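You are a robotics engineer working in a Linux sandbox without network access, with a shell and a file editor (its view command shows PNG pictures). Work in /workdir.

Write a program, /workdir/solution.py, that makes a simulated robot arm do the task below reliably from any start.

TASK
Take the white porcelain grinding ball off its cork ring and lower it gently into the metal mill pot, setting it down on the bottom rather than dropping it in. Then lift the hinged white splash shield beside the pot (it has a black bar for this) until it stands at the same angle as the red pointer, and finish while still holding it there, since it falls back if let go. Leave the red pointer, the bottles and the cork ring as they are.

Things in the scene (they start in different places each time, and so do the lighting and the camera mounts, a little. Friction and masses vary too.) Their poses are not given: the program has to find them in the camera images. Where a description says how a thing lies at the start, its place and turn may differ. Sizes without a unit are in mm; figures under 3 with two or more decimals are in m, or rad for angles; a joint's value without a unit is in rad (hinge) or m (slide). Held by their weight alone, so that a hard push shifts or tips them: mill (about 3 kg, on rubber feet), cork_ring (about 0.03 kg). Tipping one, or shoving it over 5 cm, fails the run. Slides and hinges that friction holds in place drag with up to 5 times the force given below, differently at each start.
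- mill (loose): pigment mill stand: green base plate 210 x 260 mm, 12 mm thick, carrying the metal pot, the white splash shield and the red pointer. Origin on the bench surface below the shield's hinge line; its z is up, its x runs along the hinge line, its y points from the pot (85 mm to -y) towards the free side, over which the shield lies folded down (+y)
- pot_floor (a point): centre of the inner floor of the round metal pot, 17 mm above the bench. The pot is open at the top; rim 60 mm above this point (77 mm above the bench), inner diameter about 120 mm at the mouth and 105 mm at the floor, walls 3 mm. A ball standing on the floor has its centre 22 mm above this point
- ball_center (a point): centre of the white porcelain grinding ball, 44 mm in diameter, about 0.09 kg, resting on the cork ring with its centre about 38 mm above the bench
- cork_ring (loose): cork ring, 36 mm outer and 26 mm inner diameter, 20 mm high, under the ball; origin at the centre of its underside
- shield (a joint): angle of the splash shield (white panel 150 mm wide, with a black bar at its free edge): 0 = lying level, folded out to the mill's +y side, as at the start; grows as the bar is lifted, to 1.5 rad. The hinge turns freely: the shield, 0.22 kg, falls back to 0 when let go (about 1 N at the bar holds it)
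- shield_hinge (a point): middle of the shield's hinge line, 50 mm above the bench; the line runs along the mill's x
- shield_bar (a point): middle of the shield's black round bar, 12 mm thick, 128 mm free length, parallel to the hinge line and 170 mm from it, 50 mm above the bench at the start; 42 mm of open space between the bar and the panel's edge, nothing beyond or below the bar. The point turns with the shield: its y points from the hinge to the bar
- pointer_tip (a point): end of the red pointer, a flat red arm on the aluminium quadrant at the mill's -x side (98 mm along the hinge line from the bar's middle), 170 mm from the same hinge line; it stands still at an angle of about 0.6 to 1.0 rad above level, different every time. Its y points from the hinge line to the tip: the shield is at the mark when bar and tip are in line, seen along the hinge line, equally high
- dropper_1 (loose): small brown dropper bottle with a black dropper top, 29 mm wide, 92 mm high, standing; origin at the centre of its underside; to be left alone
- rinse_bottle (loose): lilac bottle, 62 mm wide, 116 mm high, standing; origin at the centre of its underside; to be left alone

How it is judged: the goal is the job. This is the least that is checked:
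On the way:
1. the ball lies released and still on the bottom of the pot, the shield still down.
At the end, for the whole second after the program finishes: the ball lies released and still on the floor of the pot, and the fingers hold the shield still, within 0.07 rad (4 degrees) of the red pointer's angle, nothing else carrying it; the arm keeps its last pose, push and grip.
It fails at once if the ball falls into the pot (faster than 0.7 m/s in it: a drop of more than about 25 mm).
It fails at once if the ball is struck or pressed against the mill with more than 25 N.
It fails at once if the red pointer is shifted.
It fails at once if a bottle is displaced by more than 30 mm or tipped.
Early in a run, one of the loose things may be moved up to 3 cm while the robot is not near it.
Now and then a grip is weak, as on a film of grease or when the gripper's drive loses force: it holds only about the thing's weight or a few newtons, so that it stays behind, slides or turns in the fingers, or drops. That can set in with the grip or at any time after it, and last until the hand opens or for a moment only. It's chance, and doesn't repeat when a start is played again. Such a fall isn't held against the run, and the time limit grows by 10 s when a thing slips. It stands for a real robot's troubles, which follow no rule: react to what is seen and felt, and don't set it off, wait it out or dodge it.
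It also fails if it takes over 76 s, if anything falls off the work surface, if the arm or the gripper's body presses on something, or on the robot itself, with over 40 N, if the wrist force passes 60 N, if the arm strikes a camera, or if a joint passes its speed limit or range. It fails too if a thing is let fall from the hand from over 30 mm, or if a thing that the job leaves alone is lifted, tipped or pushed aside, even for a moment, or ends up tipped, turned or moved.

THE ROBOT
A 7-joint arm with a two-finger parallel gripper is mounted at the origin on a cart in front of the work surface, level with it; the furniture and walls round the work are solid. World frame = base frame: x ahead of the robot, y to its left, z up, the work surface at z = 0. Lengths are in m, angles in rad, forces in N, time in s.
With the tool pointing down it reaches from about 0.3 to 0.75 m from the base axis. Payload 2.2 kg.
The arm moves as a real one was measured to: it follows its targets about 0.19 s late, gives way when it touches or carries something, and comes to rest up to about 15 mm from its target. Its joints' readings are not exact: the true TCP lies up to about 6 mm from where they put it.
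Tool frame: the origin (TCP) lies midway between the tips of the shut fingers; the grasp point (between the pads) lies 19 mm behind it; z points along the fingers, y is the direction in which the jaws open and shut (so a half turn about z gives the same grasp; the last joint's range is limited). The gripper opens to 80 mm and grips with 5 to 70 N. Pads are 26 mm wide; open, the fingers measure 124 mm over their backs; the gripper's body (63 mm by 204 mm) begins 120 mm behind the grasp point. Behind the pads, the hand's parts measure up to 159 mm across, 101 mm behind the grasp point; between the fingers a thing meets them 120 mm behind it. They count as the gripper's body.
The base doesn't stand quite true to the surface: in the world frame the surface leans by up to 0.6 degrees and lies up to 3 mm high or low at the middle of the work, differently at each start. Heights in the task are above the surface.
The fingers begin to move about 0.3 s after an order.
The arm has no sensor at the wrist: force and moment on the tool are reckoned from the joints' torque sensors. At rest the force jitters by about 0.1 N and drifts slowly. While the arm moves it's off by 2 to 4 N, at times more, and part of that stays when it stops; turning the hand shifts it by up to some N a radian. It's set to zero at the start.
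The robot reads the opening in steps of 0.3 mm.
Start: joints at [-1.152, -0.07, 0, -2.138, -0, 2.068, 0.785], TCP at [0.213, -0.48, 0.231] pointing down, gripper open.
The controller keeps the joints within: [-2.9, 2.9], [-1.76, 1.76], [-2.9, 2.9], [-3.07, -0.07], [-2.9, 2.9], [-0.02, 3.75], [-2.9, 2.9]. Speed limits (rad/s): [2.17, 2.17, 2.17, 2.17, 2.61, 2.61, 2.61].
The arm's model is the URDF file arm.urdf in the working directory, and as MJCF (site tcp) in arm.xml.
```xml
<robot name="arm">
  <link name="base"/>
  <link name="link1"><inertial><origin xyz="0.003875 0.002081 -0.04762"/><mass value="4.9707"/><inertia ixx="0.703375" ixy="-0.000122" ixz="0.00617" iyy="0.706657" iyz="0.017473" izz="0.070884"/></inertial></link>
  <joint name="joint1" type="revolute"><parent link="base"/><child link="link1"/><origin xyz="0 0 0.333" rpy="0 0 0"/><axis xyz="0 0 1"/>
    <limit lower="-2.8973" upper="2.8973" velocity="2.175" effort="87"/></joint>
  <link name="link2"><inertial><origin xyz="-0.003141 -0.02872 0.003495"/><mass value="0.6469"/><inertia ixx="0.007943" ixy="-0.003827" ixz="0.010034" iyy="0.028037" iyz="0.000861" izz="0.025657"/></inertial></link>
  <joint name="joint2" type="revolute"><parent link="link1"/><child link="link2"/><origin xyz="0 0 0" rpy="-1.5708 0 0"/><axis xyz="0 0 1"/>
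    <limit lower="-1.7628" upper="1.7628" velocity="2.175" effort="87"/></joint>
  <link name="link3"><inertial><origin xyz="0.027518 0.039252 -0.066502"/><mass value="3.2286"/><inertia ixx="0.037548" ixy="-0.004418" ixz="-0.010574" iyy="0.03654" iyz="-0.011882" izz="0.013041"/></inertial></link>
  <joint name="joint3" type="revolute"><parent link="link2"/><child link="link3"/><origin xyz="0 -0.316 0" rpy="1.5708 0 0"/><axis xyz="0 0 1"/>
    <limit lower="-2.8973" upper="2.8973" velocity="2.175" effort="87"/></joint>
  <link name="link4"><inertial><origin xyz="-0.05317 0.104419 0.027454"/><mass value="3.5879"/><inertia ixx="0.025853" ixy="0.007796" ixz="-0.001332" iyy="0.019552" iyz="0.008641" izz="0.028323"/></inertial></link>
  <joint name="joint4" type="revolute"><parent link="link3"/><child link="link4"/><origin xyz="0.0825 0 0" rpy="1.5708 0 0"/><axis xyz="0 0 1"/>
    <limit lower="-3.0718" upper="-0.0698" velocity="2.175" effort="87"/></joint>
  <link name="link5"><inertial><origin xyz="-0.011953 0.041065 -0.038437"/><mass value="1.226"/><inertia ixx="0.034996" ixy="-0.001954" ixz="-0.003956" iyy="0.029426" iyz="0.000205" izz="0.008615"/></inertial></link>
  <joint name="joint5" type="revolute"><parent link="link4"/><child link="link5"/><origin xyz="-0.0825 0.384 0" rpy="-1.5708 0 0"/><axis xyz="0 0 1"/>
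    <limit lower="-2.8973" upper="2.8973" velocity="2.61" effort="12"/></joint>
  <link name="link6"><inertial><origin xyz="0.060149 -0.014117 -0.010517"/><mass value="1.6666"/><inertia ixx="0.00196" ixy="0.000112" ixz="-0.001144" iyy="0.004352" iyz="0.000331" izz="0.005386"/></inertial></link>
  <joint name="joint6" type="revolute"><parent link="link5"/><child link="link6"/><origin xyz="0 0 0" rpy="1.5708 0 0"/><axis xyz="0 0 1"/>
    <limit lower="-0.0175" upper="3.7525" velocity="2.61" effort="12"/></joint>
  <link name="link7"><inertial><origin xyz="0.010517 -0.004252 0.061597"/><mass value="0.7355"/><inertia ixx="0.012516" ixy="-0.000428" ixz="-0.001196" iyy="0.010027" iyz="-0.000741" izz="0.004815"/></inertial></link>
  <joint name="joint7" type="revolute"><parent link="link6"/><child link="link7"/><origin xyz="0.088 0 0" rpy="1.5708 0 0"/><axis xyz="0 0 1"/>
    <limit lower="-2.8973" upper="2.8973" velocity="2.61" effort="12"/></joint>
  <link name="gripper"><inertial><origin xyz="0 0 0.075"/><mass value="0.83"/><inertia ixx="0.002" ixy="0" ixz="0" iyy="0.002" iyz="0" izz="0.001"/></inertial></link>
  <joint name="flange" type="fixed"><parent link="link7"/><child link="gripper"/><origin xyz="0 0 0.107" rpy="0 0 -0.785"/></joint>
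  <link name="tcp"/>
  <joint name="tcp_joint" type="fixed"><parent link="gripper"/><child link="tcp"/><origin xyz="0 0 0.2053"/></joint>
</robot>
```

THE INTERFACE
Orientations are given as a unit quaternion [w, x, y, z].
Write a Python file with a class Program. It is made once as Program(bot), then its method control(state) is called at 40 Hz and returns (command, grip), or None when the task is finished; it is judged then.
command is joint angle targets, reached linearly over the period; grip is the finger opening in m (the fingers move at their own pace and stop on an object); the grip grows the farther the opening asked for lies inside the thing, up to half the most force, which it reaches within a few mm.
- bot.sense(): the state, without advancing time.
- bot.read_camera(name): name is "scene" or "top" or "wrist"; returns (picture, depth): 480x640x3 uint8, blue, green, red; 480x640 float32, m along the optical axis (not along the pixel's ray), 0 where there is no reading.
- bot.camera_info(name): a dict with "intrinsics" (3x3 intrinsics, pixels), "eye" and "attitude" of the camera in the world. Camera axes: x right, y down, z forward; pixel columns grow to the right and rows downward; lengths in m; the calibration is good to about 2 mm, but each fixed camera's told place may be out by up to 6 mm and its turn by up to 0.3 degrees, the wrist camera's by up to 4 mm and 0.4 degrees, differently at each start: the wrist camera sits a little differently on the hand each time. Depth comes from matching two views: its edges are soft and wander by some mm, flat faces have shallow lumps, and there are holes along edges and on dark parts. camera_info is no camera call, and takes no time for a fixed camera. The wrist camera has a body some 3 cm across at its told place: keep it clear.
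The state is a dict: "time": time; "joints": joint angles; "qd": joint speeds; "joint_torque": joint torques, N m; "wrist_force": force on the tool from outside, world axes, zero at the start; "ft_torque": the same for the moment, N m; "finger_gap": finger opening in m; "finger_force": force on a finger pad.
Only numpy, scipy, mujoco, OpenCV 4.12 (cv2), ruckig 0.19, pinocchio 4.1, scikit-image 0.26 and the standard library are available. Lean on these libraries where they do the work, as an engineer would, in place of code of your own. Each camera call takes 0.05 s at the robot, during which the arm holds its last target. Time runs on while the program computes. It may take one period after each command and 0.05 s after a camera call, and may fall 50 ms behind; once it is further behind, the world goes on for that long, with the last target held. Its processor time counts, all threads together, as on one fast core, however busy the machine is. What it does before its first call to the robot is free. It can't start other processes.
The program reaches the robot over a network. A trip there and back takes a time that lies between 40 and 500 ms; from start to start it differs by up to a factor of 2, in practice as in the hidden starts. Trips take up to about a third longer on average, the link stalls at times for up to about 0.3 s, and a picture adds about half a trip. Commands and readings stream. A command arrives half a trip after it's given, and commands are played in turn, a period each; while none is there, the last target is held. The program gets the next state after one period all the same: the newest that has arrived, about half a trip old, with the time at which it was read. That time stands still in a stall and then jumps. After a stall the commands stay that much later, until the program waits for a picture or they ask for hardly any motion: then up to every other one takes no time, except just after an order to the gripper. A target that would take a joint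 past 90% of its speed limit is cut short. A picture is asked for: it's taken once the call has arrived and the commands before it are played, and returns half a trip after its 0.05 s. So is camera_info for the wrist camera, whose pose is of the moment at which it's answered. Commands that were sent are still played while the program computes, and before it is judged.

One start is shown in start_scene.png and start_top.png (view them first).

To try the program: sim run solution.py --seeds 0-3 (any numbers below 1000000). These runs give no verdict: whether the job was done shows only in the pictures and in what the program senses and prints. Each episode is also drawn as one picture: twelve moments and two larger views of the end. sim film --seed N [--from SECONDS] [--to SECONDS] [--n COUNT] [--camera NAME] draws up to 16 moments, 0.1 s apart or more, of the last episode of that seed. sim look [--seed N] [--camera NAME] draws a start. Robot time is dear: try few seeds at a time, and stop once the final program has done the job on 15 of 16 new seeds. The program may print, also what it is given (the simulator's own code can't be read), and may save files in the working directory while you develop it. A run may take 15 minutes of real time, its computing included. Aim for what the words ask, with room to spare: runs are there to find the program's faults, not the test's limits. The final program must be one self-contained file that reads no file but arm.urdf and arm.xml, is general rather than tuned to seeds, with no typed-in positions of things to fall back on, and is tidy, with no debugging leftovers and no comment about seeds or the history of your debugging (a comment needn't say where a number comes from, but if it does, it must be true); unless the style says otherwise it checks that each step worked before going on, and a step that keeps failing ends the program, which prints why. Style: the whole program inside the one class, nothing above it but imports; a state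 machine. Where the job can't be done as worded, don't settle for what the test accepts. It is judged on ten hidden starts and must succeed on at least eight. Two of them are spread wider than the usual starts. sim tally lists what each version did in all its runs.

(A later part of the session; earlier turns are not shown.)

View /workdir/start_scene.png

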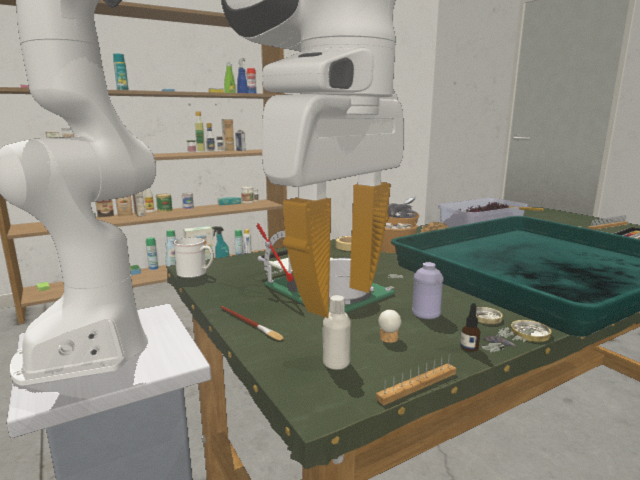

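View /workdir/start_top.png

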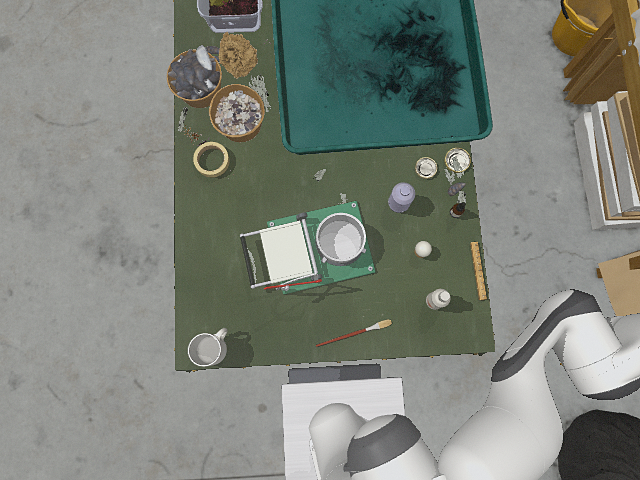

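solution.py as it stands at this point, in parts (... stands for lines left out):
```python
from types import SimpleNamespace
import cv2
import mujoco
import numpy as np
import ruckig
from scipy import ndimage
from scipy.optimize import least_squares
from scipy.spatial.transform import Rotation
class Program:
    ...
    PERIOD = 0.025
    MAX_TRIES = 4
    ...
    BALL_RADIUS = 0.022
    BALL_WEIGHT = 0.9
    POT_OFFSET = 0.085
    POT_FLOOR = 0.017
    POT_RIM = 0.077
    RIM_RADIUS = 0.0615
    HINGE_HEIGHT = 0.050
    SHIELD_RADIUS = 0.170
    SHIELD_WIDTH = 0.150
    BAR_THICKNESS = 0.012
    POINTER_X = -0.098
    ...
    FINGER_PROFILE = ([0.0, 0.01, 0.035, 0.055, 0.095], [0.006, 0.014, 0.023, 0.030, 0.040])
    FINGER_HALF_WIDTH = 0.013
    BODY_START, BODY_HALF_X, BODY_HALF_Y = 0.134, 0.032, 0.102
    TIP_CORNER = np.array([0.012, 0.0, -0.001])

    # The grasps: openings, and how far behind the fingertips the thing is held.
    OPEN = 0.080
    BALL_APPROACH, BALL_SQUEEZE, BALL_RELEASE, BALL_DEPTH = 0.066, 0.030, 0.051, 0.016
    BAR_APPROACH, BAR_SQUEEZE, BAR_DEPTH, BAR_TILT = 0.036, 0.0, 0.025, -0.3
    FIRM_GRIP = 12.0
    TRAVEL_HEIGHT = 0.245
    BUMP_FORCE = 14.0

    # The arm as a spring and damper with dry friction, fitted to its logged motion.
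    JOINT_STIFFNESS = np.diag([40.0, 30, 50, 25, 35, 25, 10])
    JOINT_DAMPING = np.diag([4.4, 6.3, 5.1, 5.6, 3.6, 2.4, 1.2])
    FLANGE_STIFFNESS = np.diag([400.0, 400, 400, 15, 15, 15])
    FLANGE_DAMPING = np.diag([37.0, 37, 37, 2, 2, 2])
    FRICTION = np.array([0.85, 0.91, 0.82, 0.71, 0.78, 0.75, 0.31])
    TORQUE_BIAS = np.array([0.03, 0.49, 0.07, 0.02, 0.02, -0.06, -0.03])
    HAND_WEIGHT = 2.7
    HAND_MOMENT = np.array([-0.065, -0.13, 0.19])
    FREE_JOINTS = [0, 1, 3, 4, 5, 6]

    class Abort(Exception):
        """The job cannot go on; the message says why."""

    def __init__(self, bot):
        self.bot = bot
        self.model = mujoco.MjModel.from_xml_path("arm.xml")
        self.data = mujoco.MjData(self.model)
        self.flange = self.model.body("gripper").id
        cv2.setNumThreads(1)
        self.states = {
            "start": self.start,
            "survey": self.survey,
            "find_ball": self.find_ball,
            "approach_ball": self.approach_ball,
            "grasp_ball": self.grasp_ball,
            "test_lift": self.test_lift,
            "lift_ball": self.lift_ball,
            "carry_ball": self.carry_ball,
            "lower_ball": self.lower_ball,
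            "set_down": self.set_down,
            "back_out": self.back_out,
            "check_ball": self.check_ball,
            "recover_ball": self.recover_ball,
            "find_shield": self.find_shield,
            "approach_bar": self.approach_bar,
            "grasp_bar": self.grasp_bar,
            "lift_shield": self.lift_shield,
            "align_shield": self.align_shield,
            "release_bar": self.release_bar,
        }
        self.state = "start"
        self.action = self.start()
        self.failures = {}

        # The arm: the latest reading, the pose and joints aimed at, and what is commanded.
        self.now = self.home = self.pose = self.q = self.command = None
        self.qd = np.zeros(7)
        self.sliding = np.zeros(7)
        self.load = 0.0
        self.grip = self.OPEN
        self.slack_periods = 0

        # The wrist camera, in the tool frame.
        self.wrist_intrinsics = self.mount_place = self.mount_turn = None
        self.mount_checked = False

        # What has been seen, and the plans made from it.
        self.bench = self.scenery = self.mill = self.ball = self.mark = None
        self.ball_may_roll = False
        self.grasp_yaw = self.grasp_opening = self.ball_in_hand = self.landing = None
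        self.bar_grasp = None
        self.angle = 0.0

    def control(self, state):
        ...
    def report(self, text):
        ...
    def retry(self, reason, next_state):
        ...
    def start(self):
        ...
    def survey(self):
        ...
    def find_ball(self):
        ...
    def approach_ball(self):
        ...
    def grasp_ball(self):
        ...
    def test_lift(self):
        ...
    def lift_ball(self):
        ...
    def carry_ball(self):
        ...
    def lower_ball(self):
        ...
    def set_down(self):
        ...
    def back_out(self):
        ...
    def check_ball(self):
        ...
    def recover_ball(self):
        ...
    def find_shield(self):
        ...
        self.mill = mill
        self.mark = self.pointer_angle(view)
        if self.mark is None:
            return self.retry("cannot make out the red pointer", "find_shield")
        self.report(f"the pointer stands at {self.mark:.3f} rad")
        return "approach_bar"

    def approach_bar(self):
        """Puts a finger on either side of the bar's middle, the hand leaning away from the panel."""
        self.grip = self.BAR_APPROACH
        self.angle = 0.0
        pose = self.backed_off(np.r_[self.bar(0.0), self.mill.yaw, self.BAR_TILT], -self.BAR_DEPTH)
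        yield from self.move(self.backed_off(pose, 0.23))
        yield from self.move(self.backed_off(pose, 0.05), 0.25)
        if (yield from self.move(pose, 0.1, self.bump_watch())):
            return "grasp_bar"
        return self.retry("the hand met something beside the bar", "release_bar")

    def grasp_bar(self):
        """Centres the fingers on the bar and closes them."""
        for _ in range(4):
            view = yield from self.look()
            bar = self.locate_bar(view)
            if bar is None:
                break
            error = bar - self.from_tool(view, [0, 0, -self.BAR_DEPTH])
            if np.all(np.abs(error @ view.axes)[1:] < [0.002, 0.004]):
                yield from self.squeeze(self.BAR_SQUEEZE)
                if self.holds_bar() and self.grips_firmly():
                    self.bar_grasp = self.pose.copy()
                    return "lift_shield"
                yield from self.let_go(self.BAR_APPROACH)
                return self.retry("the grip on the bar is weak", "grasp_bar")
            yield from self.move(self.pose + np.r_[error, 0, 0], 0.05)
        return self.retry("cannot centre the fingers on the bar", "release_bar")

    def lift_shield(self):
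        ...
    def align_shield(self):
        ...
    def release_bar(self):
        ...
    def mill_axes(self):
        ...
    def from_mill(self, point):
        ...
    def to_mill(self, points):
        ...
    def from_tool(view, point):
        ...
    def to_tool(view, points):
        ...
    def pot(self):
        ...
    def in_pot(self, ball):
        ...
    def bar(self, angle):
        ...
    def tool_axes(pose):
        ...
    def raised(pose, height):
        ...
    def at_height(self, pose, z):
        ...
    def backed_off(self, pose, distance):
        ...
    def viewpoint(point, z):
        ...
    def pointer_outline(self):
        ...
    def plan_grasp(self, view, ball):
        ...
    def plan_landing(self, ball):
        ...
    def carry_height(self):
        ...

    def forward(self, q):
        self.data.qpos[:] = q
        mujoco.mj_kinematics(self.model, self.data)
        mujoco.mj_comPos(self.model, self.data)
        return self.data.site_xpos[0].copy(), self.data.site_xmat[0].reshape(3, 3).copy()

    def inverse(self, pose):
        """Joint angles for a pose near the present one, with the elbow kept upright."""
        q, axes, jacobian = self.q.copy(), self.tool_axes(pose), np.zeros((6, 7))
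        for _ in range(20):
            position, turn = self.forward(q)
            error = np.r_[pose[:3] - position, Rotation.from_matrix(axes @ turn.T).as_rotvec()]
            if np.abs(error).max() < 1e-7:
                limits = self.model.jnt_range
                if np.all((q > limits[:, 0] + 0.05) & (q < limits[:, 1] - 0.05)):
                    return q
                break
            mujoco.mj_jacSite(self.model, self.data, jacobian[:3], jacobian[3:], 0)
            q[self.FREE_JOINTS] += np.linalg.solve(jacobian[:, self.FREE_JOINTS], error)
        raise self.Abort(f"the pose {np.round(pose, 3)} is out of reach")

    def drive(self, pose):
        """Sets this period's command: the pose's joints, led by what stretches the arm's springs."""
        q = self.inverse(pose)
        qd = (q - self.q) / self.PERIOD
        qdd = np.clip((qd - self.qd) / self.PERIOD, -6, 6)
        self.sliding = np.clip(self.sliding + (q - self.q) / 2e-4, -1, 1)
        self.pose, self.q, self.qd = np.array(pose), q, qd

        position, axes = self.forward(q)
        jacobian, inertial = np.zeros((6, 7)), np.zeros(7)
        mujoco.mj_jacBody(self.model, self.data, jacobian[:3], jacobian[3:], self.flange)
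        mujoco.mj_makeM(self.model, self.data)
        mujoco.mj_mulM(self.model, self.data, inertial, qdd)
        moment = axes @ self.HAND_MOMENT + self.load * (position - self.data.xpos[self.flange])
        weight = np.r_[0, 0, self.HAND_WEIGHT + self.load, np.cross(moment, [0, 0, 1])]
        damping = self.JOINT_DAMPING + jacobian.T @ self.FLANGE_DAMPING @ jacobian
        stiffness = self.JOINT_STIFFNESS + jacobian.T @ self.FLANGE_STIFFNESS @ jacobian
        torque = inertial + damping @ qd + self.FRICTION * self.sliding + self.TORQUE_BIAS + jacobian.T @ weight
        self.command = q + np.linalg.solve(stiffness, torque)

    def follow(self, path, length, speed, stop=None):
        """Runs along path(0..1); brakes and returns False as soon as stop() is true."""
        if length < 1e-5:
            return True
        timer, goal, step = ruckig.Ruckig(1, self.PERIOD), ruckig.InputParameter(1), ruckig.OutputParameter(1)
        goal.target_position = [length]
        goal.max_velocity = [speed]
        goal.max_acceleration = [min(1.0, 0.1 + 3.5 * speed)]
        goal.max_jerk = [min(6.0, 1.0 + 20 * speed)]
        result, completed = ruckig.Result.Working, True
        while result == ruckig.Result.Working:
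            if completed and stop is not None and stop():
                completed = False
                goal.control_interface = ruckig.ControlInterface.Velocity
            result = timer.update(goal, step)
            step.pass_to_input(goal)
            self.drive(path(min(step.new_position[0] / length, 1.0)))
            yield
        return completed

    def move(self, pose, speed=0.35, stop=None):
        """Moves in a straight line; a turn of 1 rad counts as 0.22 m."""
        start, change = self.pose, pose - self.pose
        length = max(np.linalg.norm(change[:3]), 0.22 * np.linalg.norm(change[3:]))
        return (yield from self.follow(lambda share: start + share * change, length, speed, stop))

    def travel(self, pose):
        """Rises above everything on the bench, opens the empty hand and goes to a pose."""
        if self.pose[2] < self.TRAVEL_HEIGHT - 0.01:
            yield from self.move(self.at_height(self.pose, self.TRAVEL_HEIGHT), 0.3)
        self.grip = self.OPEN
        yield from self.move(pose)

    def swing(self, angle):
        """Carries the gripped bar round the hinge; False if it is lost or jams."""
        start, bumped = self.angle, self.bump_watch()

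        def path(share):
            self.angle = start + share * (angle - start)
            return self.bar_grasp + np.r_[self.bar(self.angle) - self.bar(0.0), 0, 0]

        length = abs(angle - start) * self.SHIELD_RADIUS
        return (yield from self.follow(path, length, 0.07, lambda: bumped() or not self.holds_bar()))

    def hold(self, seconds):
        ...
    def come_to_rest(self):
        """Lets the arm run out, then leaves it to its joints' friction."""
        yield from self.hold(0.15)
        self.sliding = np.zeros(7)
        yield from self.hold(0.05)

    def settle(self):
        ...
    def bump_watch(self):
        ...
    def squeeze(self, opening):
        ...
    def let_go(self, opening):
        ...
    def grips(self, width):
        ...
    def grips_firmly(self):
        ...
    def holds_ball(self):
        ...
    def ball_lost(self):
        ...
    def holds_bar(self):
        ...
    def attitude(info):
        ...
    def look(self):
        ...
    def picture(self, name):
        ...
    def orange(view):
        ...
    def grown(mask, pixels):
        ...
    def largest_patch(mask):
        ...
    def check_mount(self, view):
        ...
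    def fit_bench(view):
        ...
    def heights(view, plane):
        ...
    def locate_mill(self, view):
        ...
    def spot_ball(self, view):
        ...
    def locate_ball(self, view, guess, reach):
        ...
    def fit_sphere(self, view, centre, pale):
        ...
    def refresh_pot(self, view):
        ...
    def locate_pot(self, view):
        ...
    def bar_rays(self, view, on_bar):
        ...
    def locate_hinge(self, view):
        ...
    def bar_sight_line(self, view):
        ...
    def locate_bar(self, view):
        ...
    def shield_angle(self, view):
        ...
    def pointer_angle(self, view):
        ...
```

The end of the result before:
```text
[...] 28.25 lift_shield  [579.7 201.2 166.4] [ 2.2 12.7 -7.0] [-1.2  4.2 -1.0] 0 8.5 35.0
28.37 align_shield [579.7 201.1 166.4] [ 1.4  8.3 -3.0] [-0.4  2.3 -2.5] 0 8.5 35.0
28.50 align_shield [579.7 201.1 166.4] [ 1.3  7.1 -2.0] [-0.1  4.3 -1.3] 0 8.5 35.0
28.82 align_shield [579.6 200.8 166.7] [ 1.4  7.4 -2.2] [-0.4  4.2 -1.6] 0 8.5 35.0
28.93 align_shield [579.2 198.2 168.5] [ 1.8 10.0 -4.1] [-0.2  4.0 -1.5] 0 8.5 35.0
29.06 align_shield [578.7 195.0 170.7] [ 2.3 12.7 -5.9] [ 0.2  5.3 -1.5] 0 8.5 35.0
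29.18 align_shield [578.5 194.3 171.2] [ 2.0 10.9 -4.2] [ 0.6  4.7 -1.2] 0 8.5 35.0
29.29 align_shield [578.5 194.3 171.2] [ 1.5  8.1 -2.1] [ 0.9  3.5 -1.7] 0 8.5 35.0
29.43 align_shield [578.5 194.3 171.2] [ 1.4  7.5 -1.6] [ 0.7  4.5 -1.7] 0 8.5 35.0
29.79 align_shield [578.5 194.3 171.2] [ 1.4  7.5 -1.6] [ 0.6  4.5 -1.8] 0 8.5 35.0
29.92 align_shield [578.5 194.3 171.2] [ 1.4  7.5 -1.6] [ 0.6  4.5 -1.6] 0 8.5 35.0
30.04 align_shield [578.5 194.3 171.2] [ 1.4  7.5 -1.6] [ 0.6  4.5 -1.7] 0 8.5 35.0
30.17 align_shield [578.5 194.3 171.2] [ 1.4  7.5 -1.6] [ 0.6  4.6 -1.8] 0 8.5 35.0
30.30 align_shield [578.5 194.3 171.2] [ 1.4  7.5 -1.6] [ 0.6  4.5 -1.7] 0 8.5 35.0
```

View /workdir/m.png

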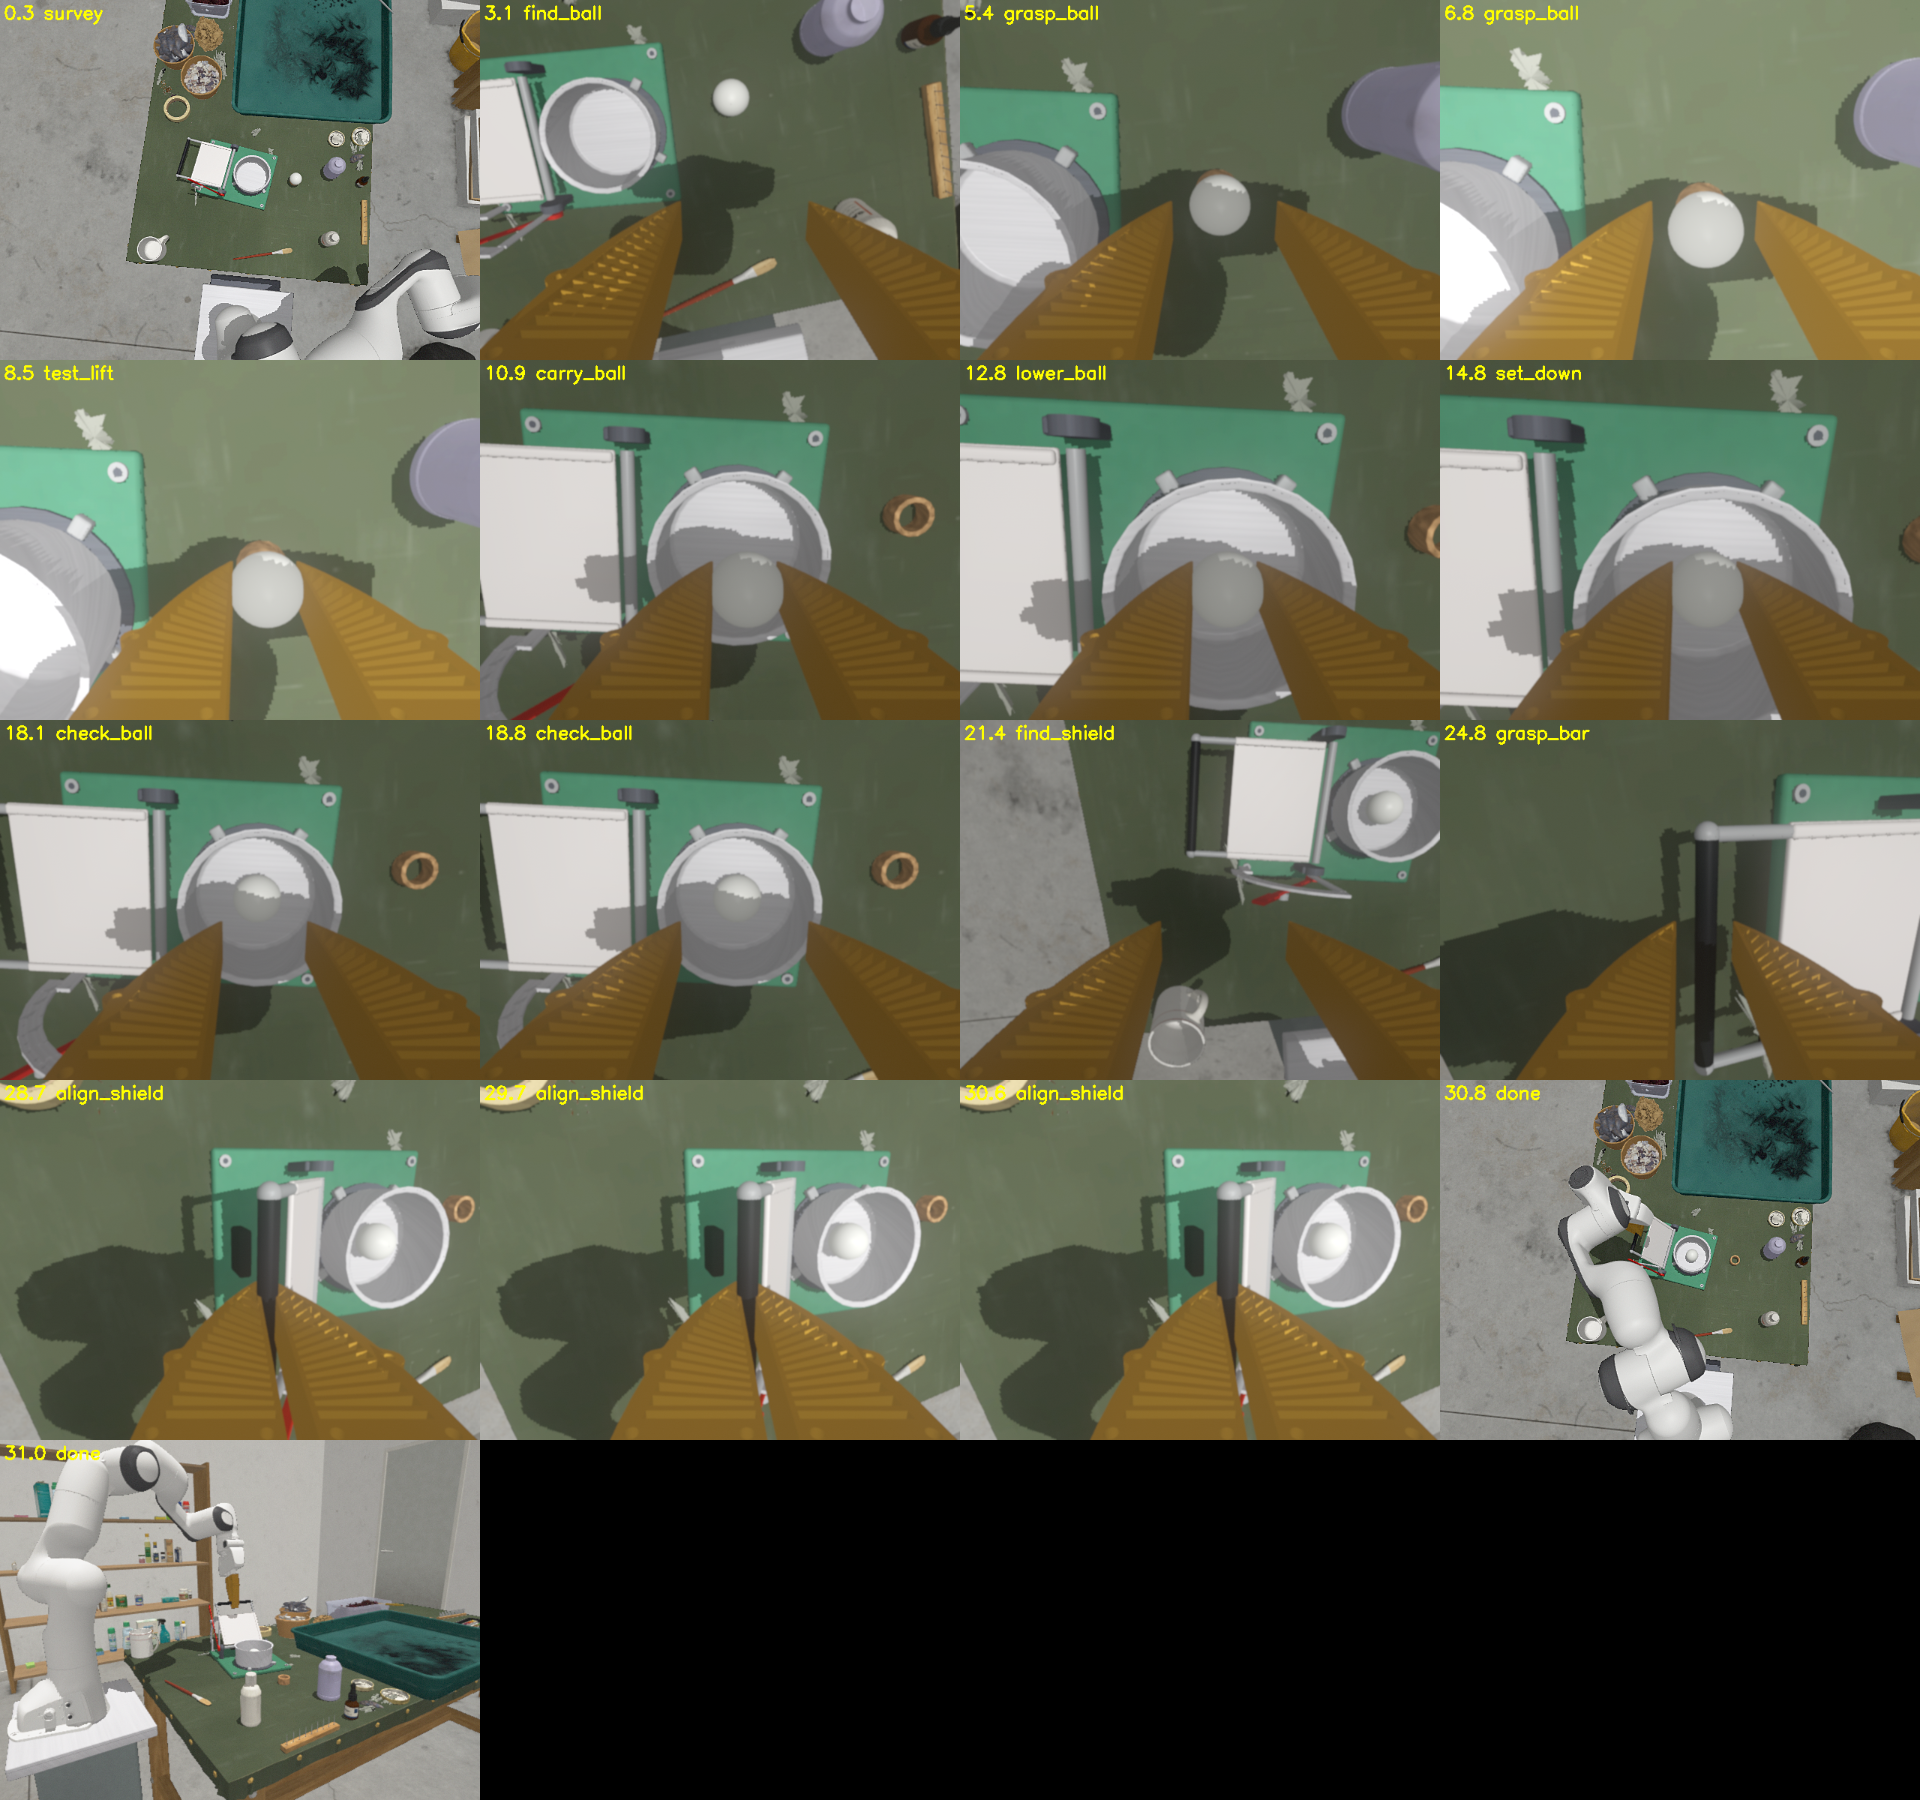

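```bash
cd /workdir; cat > dev/reach.py <<'E'
import sys; sys.path.insert(0,'.')
from solution import *
np.set_printoptions(precision=2,suppress=True,linewidth=170)
P=Program(None)
def q4(pose):
    P.q=np.array([0,0,0,-2.1,0,2.1,.785]); p0=np.r_[P.forward(P.q)[0],0,0]
    try:
        for u in np.linspace(0,1,40): P.q=P.inverse(p0+u*(pose-p0))
    except P.Abort: return np.nan
    return P.q[3]
print('vertical: r across, z down'); R=np.arange(.25,.83,.04); print('    ',R)
for z in (.01,.1,.16,.2,.245,.3): print(z,np.array([q4(np.array([r,0,z,0,0])) for r in R]))
for x,y,yaw in ((.55,.11,-.25),(.6,.12,-.3),(.63,.15,-.4),(.67,.15,-.4),(.67,.15,.4),(.42,.05,.4)):
  P.mill=SimpleNamespace(origin=np.array([x,y,0]),yaw=yaw); print((x,y,yaw),'view',round(q4(np.r_[P.from_mill([-.08,.15,.29]),yaw,0]),2))
  for t in (-.3,-.15,0):
    g=P.backed_off(np.r_[P.bar(0),yaw,t],-.025)
    print('   tilt',t,np.array([q4(P.backed_off(g,d)) for d in (.23,.12,.06,0)]+[q4(g+np.r_[P.bar(a)-P.bar(0),0,0]) for a in (.3,.6,1.)]))
E
python3 dev/reach.py; python3 - <<'E'
import pickle,glob
for f in sorted(glob.glob('/workdir/dev/run_*.pkl')): print(pickle.load(open(f,'rb'))[1][-1]['mill'])
E
```

```text
vertical: r across, z down
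     [0.25 0.29 0.33 0.37 0.41 0.45 0.49 0.53 0.57 0.61 0.65 0.69 0.73 0.77 0.81]
0.01 [  nan   nan -2.95 -2.82 -2.7  -2.57 -2.43 -2.3  -2.15 -1.99 -1.82 -1.63 -1.41 -1.12   nan]
0.1 [  nan   nan -2.91 -2.79 -2.67 -2.54 -2.41 -2.27 -2.12 -1.97 -1.8  -1.6  -1.38 -1.08   nan]
0.16 [  nan -2.94 -2.83 -2.72 -2.61 -2.48 -2.35 -2.22 -2.07 -1.92 -1.74 -1.55 -1.31 -0.98   nan]
0.2 [-2.95 -2.86 -2.76 -2.66 -2.55 -2.43 -2.3  -2.17 -2.02 -1.87 -1.69 -1.49 -1.24 -0.87   nan]
0.245 [-2.84 -2.76 -2.67 -2.57 -2.47 -2.35 -2.23 -2.1  -1.95 -1.79 -1.62 -1.4  -1.13 -0.59   nan]
0.3 [-2.69 -2.62 -2.54 -2.45 -2.35 -2.24 -2.12 -1.99 -1.84 -1.68 -1.49 -1.26 -0.93   nan   nan]
(0.55, 0.11, -0.25) view -1.83
   tilt -0.3 [-0.77 -1.28 -1.42 -1.51 -1.53 -1.58 -1.69]
   tilt -0.15 [-1.28 -1.54 -1.62 -1.67 -1.68 -1.72 -1.81]
   tilt 0 [-1.58 -1.75 -1.79 -1.81 -1.82 -1.85 -1.92]
(0.6, 0.12, -0.3) view -1.59
   tilt -0.3 [  nan -0.6  -0.97 -1.12 -1.15 -1.22 -1.38]
   tilt -0.15 [-0.69 -1.18 -1.29 -1.35 -1.37 -1.43 -1.55]
   tilt 0 [-1.26 -1.46 -1.51 -1.53 -1.54 -1.59 -1.68]
(0.63, 0.15, -0.4) view -1.27
   tilt -0.3 [  nan   nan   nan   nan   nan   nan -0.97]
   tilt -0.15 [  nan   nan -0.68 -0.87 -0.91 -1.03 -1.25]
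   tilt 0 [-0.75 -1.1  -1.17 -1.19 -1.22 -1.3  -1.45]
(0.67, 0.15, -0.4) view -0.99
   tilt -0.3 [nan nan nan nan nan nan nan]
   tilt -0.15 [  nan   nan   nan   nan   nan   nan -0.91]
   tilt 0 [  nan   nan -0.75 -0.8  -0.85 -0.98 -1.2 ]
(0.67, 0.15, 0.4) view -1.76
   tilt -0.3 [-1.32 -1.54 -1.6  -1.63 -1.63 -1.62 -1.61]
   tilt -0.15 [-1.41 -1.6  -1.65 -1.67 -1.66 -1.65 -1.61]
   tilt 0 [-1.46 -1.63 -1.68 -1.7  -1.69 -1.66 -1.61]
(0.42, 0.05, 0.4) view -2.57
   tilt -0.3 [-2.33 -2.52 -2.58 -2.61 -2.61 -2.61 -2.59]
   tilt -0.15 [-2.4  -2.59 -2.64 -2.67 -2.66 -2.64 -2.6 ]
   tilt 0 [-2.45 -2.62 -2.68 -2.7  -2.69 -2.66 -2.6 ]
(array([0.55825014, 0.07465243, 0.00459521]), np.float64(0.20686823605511687))
(array([0.50264607, 0.12190503, 0.00235861]), np.float64(0.03744307831322726))
(array([0.51760273, 0.08828868, 0.00466051]), np.float64(-0.17190150445796232))
(array([0.52052993, 0.10445008, 0.00497471]), np.float64(-0.17219965634829568))
(array([0.57161936, 0.02232748, 0.00877958]), np.float64(-0.044706893873894996))
(array([0.54462712, 0.11614381, 0.00366585]), np.float64(-0.05235987755982989))
(array([0.52349045, 0.15641976, 0.00302249]), np.float64(0.13188481806825855))
(array([0.54698999, 0.11858781, 0.00363382]), np.float64(-0.05235987755982989))
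(array([0.56119712, 0.12078404, 0.00826809]), np.float64(-0.10890095983807048))
(array([0.56442361, 0.10970601, 0.00285367]), np.float64(-0.16547120870427445))
```

```bash
cd /workdir; python3 - <<'E'
s=open('solution.py').read()
def between(a,b,new):
    global s
    i=s.index(a); j=s.index(b,i); s=s[:i]+new+s[j:]
def rep(a,b):
    global s
    assert s.count(a)==1,(a,s.count(a)); s=s.replace(a,b)
rep("BAR_DEPTH, BAR_TILT = 0.036, 0.0, 0.025, -0.3\n","BAR_DEPTH, BAR_HOVER = 0.036, 0.0, 0.025, 0.09\n    BAR_TILTS = (-0.3, -0.15, 0.0, 0.15)\n")
rep('''    FREE_JOINTS = [0, 1, 3, 4, 5, 6]
''','''
    # The joints that move, their planned speeds, and the elbow's angle at ease and at full stretch.
    FREE_JOINTS = [0, 1, 3, 4, 5, 6]
    JOINT_SPEEDS = np.array([1.1, 1.0, 1.0, 1.0, 1.6, 1.4, 1.7])
    EASY_ELBOW, STRETCHED_ELBOW = -1.2, -0.7
''')
rep("        self.sliding = np.zeros(7)\n        self.load","        self.sliding = np.zeros(7)\n        self.progress = 0.0\n        self.load")
between("    def approach_bar(self):","    def grasp_bar(",'''    def approach_bar(self):
        """Puts a finger on either side of the bar, the hand leaning away from the panel if reach allows."""
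        self.grip = self.BAR_APPROACH
        self.angle = 0.0
        for tilt in self.BAR_TILTS:
            pose = self.backed_off(np.r_[self.bar(0.0), self.mill.yaw, tilt], -self.BAR_DEPTH)
            hover = self.backed_off(pose, self.BAR_HOVER)
            joints = self.joint_path(self.line_to(hover))
            if joints is not None and joints[-1, 3] < self.EASY_ELBOW:
                break
        yield from self.move(hover, 0.25)
        if (yield from self.move(pose, 0.1, self.bump_watch())):
            return "grasp_bar"
        return self.retry("the hand met something beside the bar", "release_bar")

''')
between("    def inverse(self, pose):","    def drive(",'''    def inverse(self, pose, near):
        """Joint angles for a pose, near given ones and with the elbow upright; None if out of reach."""
        q, axes, jacobian = near.copy(), self.tool_axes(pose), np.zeros((6, 7))
        for _ in range(20):
            position, turn = self.forward(q)
            error = np.r_[pose[:3] - position, Rotation.from_matrix(axes @ turn.T).as_rotvec()]
            if np.abs(error).max() < 1e-7:
                return q
            mujoco.mj_jacSite(self.model, self.data, jacobian[:3], jacobian[3:], 0)
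            q[self.FREE_JOINTS] += np.linalg.solve(jacobian[:, self.FREE_JOINTS], error)
        return None

    def joint_path(self, path):
        """The joints at even steps along path(0..1); None if it leaves their range or overstretches."""
        low, high = self.model.jnt_range.T
        joints = [self.q]
        for share in np.linspace(0, 1, 17)[1:]:
            q = self.inverse(path(share), joints[-1])
            if q is None or np.any((q < low + 0.05) | (q > high - 0.05)) or q[3] > self.STRETCHED_ELBOW:
                return None
            joints.append(q)
        return np.array(joints)

''')
rep("        q = self.inverse(pose)\n","        q = self.inverse(pose, self.q)\n")
rep('''        if length < 1e-5:
            return True
''','''        self.progress = 0.0
        if length < 1e-5:
            return True
        joints = self.joint_path(path)
        if joints is None:
            raise self.Abort(f"the pose {np.round(path(1.0), 3)} is out of reach")
        step_time = np.max(np.abs(np.diff(joints, axis=0)) / self.JOINT_SPEEDS)
        speed = min(speed, length / (len(joints) - 1) / step_time)
''')
rep('''            self.drive(path(min(step.new_position[0] / length, 1.0)))
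''','''            self.progress = min(step.new_position[0] / length, 1.0)
            self.drive(path(self.progress))
''')
between("    def move(self, pose,","    def travel(",'''    def line_to(self, pose):
        start = self.pose
        return lambda share: start + share * (pose - start)

    def move(self, pose, speed=0.35, stop=None):
        """Moves in a straight line; a turn of 1 rad counts as 0.22 m."""
        change = pose - self.pose
        length = max(np.linalg.norm(change[:3]), 0.22 * np.linalg.norm(change[3:]))
        return (yield from self.follow(self.line_to(pose), length, speed, stop))

''')
between("        start, bumped = self.angle","    def hold(",'''        start, turn, bumped = self.angle, angle - self.angle, self.bump_watch()

        def arc(share):
            return self.bar_grasp + np.r_[self.bar(start + share * turn) - self.bar(0.0), 0, 0]

        completed = yield from self.follow(arc, abs(turn) * self.SHIELD_RADIUS, 0.07,
                                           lambda: bumped() or not self.holds_bar())
        self.angle = start + self.progress * turn
        return completed

''')
open('solution.py','w').write(s)
E
cat > dev/dry.py <<'E'
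"""Kinematic dry run of the planned motions over wide placements: reach and command speeds."""
import sys; sys.path.insert(0,'.')
from solution import *
np.set_printoptions(precision=2,suppress=True,linewidth=170)
rng=np.random.default_rng(0); lim=np.array([2.17]*4+[2.61]*3); worst=[]; tilts=[]
for k in range(150):
    P=Program(None); P.q=np.array([-1.152,-.07,0,-2.138,0,2.068,.785]); p,a=P.forward(P.q); P.pose=np.r_[p,np.arctan2(a[1,0],a[0,0]),0]; P.now=dict(wrist_force=np.zeros(3),finger_gap=.0085,time=0)
    m=P.mill=SimpleNamespace(origin=np.array([rng.uniform(.42,.67),rng.uniform(-.02,.19),0]),yaw=rng.uniform(-.5,.5)); b=np.array([rng.uniform(.34,.67),rng.uniform(-.34,-.08),.038])
    yaw=np.arctan2(b[1],b[0])+np.radians(rng.uniform(-105,165)); tag=['']
    def seq():
        for n,g in (('view',lambda:P.travel(P.viewpoint(b,.245))),('over',lambda:P.move(np.r_[b[:2],.225,yaw,0])),('down',lambda:P.move(np.r_[b[:2],.022,yaw,0],.25)),('up',lambda:P.move(P.at_height(P.pose,.11),.15)),
            ('carry',lambda:P.move(np.r_[P.pot()[:2],.11,m.yaw,0],.25)),('lower',lambda:P.move(P.at_height(P.pose,.02),.09)),('shieldview',lambda:P.travel(np.r_[P.from_mill([-.08,.15,.29]),m.yaw,0])),('bar',P.approach_bar)):
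            tag[0]=n; yield from g()
        tag[0]='swing'; P.bar_grasp=P.pose.copy(); tilts.append(P.pose[4]); yield from P.swing(1.0)
    last=None; w=(0,'')
    try:
        for _ in seq():
            if last is not None: w=max(w,(float(np.max(abs(P.command-last)/.025/lim)),tag[0]))
            last=P.command
    except P.Abort as e: print('abort',tag,m,b,e)
    worst.append(w)
print(sorted(worst)[-8:],np.median([w[0] for w in worst]),np.unique(np.round(tilts,2),return_counts=True))
E
python3 dev/dry.py
```

```text
[(0.7675850708460484, 'view'), (0.7695659332735495, 'shieldview'), (0.7723647032668813, 'shieldview'), (0.7741517901187499, 'view'), (0.7754438785554896, 'view'), (0.7841083486632848, 'view'), (0.8050352309388309, 'over'), (0.9904399265904686, 'bar')] 0.6984063685187927 (array([-0.3 , -0.15,  0.  ,  0.15]), array([118,  16,  12,   4]))
```

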